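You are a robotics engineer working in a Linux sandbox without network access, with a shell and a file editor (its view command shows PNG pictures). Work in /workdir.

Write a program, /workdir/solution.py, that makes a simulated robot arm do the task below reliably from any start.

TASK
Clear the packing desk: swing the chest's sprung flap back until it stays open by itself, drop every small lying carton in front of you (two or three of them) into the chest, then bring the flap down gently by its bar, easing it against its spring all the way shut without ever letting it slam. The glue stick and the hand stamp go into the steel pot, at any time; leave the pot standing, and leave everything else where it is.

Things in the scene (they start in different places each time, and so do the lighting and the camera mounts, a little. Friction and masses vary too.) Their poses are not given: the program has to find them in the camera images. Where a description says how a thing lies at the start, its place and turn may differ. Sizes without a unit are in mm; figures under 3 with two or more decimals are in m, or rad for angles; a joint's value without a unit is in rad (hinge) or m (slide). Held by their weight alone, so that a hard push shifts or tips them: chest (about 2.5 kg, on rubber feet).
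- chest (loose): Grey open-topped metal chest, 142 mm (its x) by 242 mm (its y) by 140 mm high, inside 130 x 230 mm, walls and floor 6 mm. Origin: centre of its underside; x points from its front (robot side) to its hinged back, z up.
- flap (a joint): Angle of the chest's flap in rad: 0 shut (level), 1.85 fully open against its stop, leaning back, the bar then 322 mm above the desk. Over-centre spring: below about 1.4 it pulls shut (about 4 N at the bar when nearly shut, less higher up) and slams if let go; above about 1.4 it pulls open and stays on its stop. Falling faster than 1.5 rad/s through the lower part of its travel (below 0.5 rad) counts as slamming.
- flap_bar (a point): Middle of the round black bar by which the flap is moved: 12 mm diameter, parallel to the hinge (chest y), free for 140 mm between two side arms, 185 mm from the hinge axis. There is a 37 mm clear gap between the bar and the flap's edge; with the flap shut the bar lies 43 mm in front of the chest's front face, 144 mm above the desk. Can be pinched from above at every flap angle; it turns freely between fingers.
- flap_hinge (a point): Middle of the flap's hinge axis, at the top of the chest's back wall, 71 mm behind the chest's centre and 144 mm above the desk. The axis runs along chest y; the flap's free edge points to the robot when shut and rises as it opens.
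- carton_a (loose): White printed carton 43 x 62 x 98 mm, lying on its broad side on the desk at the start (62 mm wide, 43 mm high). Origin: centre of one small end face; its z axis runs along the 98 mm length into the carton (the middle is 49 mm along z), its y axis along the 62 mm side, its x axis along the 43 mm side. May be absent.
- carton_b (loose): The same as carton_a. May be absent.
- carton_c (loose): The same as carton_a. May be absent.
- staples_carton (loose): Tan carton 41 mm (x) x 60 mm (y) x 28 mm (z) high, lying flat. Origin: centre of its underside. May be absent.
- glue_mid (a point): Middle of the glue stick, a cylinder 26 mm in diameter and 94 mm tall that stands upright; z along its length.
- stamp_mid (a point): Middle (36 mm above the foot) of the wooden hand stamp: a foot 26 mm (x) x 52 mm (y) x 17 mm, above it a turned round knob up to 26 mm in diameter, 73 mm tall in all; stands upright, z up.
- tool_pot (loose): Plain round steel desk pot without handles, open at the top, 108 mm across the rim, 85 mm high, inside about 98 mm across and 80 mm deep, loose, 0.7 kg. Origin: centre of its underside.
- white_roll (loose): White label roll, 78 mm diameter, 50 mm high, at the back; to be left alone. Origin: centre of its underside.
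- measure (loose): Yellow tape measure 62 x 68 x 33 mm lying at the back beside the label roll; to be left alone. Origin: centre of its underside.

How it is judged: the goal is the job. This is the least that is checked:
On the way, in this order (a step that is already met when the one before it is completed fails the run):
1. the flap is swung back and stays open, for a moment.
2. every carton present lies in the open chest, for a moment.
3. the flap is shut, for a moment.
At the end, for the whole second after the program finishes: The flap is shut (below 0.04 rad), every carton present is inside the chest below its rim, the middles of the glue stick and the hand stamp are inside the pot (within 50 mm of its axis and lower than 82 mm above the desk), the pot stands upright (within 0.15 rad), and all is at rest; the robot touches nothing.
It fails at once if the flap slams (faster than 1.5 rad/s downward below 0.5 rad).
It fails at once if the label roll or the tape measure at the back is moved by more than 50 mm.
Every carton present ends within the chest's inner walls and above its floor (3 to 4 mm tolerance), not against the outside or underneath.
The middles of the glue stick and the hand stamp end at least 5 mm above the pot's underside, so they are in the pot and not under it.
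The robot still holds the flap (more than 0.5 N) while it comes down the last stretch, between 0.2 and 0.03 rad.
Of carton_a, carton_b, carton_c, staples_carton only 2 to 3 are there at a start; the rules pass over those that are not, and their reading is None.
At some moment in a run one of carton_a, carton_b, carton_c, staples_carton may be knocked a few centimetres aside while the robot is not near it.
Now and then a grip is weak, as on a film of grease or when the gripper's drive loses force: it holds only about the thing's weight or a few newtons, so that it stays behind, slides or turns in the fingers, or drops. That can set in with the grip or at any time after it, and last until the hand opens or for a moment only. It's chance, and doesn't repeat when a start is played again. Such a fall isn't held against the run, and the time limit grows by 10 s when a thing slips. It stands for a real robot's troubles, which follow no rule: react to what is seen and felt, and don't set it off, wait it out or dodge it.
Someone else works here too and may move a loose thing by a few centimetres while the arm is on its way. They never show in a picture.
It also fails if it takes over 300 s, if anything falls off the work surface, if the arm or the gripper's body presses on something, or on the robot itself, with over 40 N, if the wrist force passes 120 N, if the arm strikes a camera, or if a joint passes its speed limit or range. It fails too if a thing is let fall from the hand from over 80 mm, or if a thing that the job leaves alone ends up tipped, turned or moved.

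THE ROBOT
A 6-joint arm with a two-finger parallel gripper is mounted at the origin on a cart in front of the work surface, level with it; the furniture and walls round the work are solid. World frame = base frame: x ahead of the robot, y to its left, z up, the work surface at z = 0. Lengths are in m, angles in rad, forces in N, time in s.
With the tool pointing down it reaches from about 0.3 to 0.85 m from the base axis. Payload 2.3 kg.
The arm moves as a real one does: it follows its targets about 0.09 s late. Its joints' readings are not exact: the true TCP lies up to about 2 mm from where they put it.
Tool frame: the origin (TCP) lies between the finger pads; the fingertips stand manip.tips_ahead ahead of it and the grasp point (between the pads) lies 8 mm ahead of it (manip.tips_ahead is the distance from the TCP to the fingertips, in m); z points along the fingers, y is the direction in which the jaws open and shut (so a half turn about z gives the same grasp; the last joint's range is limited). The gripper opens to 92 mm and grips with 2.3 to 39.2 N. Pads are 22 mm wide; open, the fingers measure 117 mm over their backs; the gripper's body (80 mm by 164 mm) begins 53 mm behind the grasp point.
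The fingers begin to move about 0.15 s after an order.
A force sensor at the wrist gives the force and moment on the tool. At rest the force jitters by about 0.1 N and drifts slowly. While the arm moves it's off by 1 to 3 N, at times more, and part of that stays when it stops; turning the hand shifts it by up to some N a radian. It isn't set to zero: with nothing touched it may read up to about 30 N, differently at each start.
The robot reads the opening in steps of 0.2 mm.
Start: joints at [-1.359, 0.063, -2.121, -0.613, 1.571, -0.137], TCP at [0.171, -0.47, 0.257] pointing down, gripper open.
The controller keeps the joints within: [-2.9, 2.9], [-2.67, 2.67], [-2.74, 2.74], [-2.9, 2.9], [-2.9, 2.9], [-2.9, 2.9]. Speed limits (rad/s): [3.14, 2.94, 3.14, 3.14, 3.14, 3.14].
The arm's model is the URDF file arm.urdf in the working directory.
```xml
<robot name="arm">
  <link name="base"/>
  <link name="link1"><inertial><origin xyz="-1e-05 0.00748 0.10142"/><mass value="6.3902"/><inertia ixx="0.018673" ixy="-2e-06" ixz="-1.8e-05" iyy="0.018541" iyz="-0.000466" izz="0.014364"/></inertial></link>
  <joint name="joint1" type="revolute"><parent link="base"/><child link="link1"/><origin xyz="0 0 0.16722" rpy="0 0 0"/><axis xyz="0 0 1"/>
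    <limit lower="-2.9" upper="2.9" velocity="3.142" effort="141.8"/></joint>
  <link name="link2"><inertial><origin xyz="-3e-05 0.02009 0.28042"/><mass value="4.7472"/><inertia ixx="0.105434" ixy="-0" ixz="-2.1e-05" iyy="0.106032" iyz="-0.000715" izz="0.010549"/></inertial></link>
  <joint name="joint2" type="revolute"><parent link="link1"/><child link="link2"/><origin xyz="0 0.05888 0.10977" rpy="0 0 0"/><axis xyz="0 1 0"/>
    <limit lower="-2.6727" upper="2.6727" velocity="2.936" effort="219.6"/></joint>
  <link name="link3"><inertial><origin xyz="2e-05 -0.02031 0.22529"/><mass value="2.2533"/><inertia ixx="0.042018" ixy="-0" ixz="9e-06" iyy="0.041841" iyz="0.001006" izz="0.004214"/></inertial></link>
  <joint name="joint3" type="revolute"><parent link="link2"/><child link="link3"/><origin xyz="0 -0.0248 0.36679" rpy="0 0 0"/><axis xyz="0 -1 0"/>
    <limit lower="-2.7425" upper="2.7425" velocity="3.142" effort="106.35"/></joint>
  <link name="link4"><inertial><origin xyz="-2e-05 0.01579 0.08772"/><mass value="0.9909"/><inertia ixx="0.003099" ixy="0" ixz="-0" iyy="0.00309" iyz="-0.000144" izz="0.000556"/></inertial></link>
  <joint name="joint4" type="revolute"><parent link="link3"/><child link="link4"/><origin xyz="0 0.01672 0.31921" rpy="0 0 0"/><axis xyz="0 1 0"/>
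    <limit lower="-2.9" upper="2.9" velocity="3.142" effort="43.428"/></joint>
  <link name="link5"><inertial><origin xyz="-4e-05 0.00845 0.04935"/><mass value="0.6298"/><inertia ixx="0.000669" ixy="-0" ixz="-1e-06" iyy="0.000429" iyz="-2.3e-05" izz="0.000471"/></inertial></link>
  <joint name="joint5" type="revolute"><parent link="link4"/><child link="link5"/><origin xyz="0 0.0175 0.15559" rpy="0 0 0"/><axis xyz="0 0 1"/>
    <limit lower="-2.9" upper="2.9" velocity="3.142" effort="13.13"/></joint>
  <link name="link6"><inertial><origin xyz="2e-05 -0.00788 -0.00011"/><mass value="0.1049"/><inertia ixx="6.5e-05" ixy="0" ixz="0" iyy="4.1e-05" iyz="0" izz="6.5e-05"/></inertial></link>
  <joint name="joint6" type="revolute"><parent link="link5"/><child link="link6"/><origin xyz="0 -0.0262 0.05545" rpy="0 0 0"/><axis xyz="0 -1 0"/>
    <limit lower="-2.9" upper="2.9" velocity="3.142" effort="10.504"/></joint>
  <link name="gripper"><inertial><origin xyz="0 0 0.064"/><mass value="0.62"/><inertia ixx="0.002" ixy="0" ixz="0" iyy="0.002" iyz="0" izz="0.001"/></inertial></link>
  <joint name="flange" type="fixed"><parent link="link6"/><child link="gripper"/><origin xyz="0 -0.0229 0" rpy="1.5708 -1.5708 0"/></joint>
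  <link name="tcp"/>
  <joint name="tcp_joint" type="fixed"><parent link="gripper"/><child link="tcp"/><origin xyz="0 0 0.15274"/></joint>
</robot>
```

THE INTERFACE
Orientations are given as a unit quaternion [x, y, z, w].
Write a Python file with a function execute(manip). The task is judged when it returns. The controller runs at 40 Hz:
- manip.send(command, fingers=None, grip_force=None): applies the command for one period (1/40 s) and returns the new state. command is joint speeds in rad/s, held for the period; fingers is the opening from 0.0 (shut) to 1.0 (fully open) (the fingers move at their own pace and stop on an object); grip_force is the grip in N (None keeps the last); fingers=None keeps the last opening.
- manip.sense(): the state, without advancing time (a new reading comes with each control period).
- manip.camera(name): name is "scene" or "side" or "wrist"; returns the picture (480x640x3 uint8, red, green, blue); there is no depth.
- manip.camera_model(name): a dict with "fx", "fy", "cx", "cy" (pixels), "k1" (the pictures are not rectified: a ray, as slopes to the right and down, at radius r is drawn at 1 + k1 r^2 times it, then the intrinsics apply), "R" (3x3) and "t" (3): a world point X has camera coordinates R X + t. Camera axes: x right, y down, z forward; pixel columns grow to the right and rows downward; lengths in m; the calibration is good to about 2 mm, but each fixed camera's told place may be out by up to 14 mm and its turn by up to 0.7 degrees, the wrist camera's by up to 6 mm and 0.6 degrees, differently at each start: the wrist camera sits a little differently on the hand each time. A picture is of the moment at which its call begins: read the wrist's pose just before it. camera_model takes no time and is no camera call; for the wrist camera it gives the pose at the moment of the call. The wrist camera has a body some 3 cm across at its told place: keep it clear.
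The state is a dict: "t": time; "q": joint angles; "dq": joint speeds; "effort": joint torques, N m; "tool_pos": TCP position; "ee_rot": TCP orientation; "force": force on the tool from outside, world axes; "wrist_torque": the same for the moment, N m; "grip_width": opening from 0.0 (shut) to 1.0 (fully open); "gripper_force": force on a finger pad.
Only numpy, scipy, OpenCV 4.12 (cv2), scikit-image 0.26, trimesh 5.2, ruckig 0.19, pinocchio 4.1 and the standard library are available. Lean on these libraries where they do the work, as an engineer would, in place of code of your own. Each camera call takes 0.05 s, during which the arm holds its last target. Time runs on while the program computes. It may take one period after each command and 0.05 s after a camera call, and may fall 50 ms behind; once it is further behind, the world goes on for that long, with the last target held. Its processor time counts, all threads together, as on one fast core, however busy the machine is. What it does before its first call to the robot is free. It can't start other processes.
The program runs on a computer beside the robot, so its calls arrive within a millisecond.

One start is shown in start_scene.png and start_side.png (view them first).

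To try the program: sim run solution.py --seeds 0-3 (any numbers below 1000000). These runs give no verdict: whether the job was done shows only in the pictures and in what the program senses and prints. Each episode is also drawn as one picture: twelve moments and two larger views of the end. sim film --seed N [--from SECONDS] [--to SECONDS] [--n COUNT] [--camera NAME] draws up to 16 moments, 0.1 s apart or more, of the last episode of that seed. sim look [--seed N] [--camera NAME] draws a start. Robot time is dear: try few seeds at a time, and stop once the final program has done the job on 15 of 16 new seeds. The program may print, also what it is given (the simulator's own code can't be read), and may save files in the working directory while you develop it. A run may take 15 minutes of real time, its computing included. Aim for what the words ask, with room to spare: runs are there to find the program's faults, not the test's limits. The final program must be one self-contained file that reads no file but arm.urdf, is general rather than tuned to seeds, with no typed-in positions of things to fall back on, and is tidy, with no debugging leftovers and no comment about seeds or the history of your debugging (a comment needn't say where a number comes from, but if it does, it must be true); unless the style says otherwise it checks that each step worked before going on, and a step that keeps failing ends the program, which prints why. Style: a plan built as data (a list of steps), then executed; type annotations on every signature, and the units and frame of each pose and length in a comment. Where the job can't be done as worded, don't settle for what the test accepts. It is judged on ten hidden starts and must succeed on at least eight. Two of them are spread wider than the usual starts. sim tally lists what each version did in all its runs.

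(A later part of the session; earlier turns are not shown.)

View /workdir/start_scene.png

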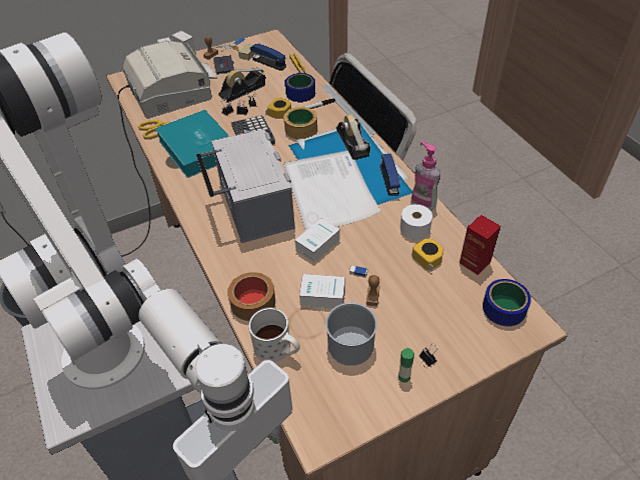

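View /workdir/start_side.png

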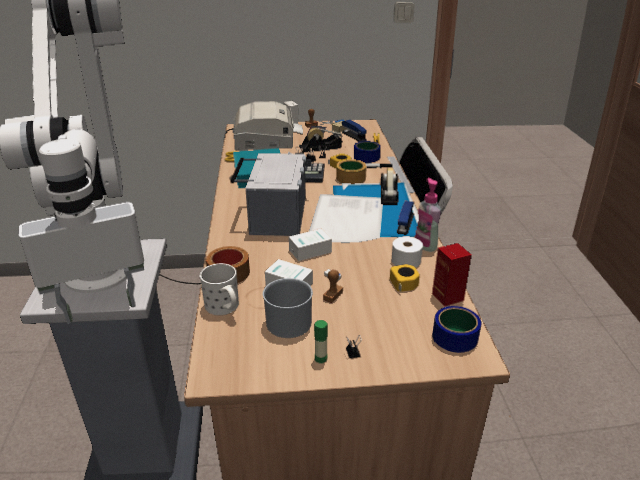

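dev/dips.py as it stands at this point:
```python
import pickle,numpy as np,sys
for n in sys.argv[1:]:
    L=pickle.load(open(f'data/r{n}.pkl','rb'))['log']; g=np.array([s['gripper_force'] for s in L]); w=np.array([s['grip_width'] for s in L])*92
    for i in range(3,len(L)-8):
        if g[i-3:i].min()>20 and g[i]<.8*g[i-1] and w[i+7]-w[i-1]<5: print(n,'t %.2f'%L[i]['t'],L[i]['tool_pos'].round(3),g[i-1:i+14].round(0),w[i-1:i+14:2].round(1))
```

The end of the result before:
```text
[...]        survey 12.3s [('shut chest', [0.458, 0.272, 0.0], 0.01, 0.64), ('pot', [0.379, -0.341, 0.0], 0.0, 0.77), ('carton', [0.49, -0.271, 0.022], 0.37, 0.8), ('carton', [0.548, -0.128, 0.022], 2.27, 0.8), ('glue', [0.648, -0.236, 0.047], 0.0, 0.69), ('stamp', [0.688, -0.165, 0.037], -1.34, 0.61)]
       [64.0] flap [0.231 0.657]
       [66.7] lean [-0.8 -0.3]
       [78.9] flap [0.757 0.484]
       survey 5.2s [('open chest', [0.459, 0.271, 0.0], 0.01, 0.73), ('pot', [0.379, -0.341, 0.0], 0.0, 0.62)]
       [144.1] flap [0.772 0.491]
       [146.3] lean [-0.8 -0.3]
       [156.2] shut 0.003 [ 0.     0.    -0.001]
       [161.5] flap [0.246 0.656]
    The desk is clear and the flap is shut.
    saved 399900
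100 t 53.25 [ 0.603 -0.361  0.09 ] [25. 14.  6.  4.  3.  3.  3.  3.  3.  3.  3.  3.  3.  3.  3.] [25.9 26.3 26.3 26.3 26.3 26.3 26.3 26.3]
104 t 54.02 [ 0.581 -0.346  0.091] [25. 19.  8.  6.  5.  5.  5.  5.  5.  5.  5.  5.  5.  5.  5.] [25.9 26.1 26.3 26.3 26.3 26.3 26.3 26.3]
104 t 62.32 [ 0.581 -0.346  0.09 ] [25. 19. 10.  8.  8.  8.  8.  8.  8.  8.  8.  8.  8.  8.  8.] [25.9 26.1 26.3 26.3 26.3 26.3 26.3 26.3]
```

```bash
cd /workdir; cat > dev/ver.py <<'E'
import sys,pickle,cv2,numpy as np
rows=[]
for n in sys.argv[1:]:
    D=pickle.load(open(f'data/r{n}.pkl','rb')); A,B=D['surveys'][0],D['surveys'][-1]
    eye=lambda s:-s[1]['R'].T@s[1]['t']
    r=[]
    for i in (1,3):
        b=min(B,key=lambda s:np.linalg.norm(eye(s)-eye(A[i]))); g=lambda s:cv2.cvtColor(s[0],cv2.COLOR_RGB2GRAY)
        r.append(np.dstack([g(b),g(b),g(A[i])])[:420])
    for k in ('inchest','inpot'):
        r.append(cv2.imdecode([v for v in D['views'] if k in v[0]][-1][1]['image'],1)[:420,:,::-1])
    o=np.hstack(r).copy(); cv2.putText(o,n,(5,30),0,1,(0,255,255),2); rows.append(o)
cv2.imwrite('o.png',cv2.resize(np.vstack(rows),None,fx=.75,fy=.75,interpolation=cv2.INTER_AREA))
E
python3 dev/ver.py 100 101 102 103 104 105; grep -h 'plan\|grip\|done' data/out_101.txt data/out_103.txt
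```

View /workdir/o.png

```text
     20.6 s  survey the desk: done
       [20.6] plan [ 0.583 -0.182  0.061  0.251  0.     0.   ] 0.02 0 0
       [35.8] plan [ 0.583 -0.182  0.061  0.272  0.     0.   ] 0.02 0 0
       [40.3] grip 0.565 0.59 0.0 -0.05
       [43.1] grip 0.626 0.626 0.0 0.0
     49.1 s  put the stamp into the pot: done
       [49.1] plan [ 0.632 -0.252  0.082 -0.393  0.     0.   ] 0.077 0 0
       [54.5] grip 0.53 0.53 0.0 0.0
       [57.4] grip 0.595 0.595 0.0 0.0
     62.7 s  put the glue into the pot: done
     80.8 s  swing the flap open: done
       [80.8] plan [ 0.4   -0.123  0.031 -0.477  0.    -0.5  ] 0.003 0 0
       [83.9] plan [ 0.399 -0.114  0.037  1.111  0.    -0.25 ] -0.011 [ 0.397 -0.104  0.057  0.024  0.    -0.3  ] [0.06 0.   0.  ]
       [93.8] plan [ 0.465 -0.103  0.031  1.111  0.    -0.25 ] 0.016 0 0
       [99.2] grip 0.696 0.696 0.0 0.0
       [103.5] grip 0.684 0.684 0.0 0.0
    110.7 s  put a carton into the chest: done
       [110.7] plan [ 0.694 -0.17   0.016  0.419  0.     0.   ] 0.04 0 0
       [117.3] grip 0.7 0.7 0.0 0.0
       [121.7] grip 0.694 0.711 0.0 -0.05
    128.6 s  put a staples into the chest: done
    149.5 s  see that the desk is clear: done
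    174.4 s  ease the flap shut: done
     20.6 s  survey the desk: done
       [20.6] plan [ 0.524 -0.32   0.061 -1.447  0.     0.   ] 0.031 0 0
       [38.3] grip 0.602 0.602 0.0 0.0
       [40.8] grip 0.482 0.482 0.0 0.0
     46.7 s  put the stamp into the pot: done
       [46.7] plan [ 0.579 -0.178  0.082 -0.393  0.     0.   ] 0.044 0 0
       [52.0] grip 0.635 0.635 0.0 0.0
       [54.6] grip 0.615 0.615 0.0 0.0
     59.9 s  put the glue into the pot: done
     77.8 s  swing the flap open: done
       [77.8] plan [ 0.505 -0.096  0.031 -0.016  0.     0.   ] 0.008 0 0
       [80.5] plan [ 0.483 -0.095  0.031 -0.033  0.    -0.25 ] 0.001 [ 0.507 -0.096  0.054 -2.388  0.     0.   ] [ 0.028 -0.028  0.   ]
       [90.8] plan [ 0.534 -0.125  0.031 -0.033  0.    -0.25 ] 0.009 0 0
       [97.0] grip 0.68 0.68 0.0 0.0
       [100.9] grip 0.681 0.719 0.002 0.0
    108.2 s  put a carton into the chest: done
       [108.2] plan [ 0.525 -0.037  0.016 -0.396  0.     0.   ] 0.03 0 0
       [114.1] grip 0.566 0.566 0.0 0.0
       [116.9] grip 0.565 0.565 0.0 0.0
    123.2 s  put a staples into the chest: done
    144.2 s  see that the desk is clear: done
    168.5 s  ease the flap shut: done
```

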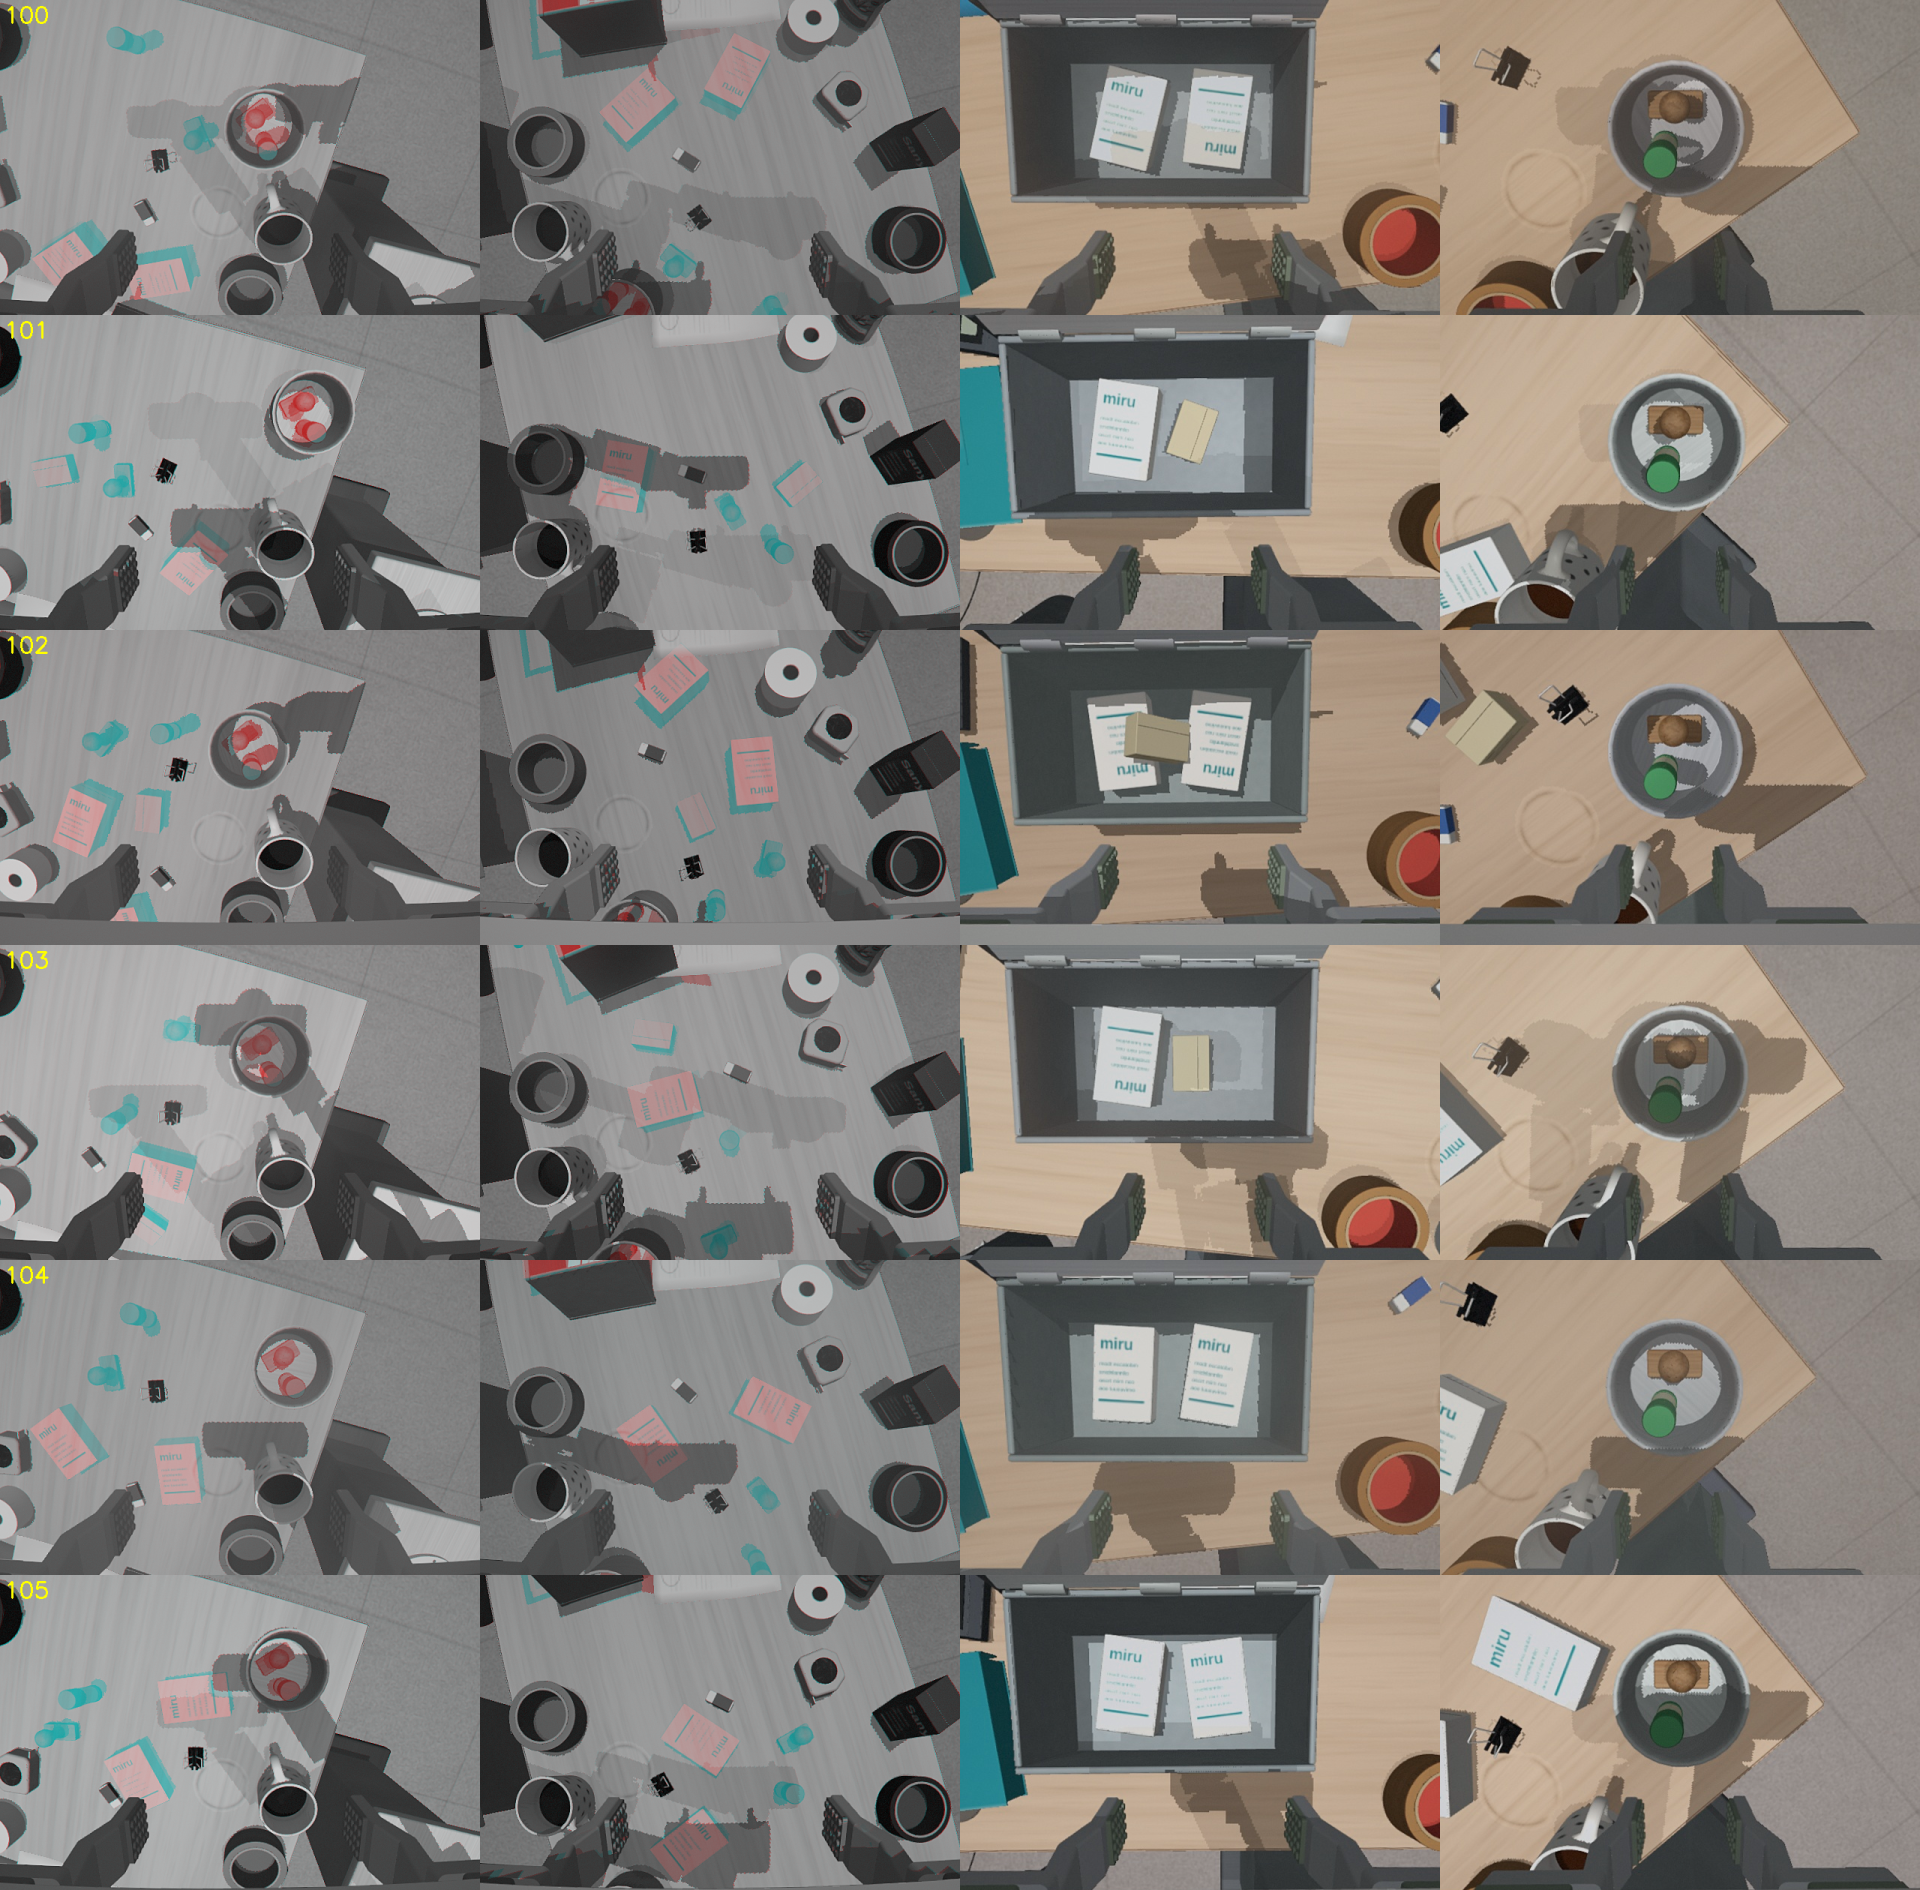

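```bash
cd /workdir; mkdir -p looks; for s in $(seq 200 247); do f=$(sim look --seed $s | sed 's/picture: //'); mv $f looks/$s.png; done; python3 -c "
import cv2,numpy as np
for k in (0,1):
    ims=[cv2.putText(cv2.resize(cv2.imread(f'looks/{s}.png')[80:480,130:570],None,fx=.75,fy=.75,interpolation=cv2.INTER_AREA),str(s),(260,20),0,.7,(0,255,255),2) for s in range(200+24*k,224+24*k)]
    cv2.imwrite(f'm{k}.png',np.vstack([np.hstack(ims[i:i+6]) for i in range(0,24,6)]))
"
```

View /workdir/m0.png

View /workdir/m1.png

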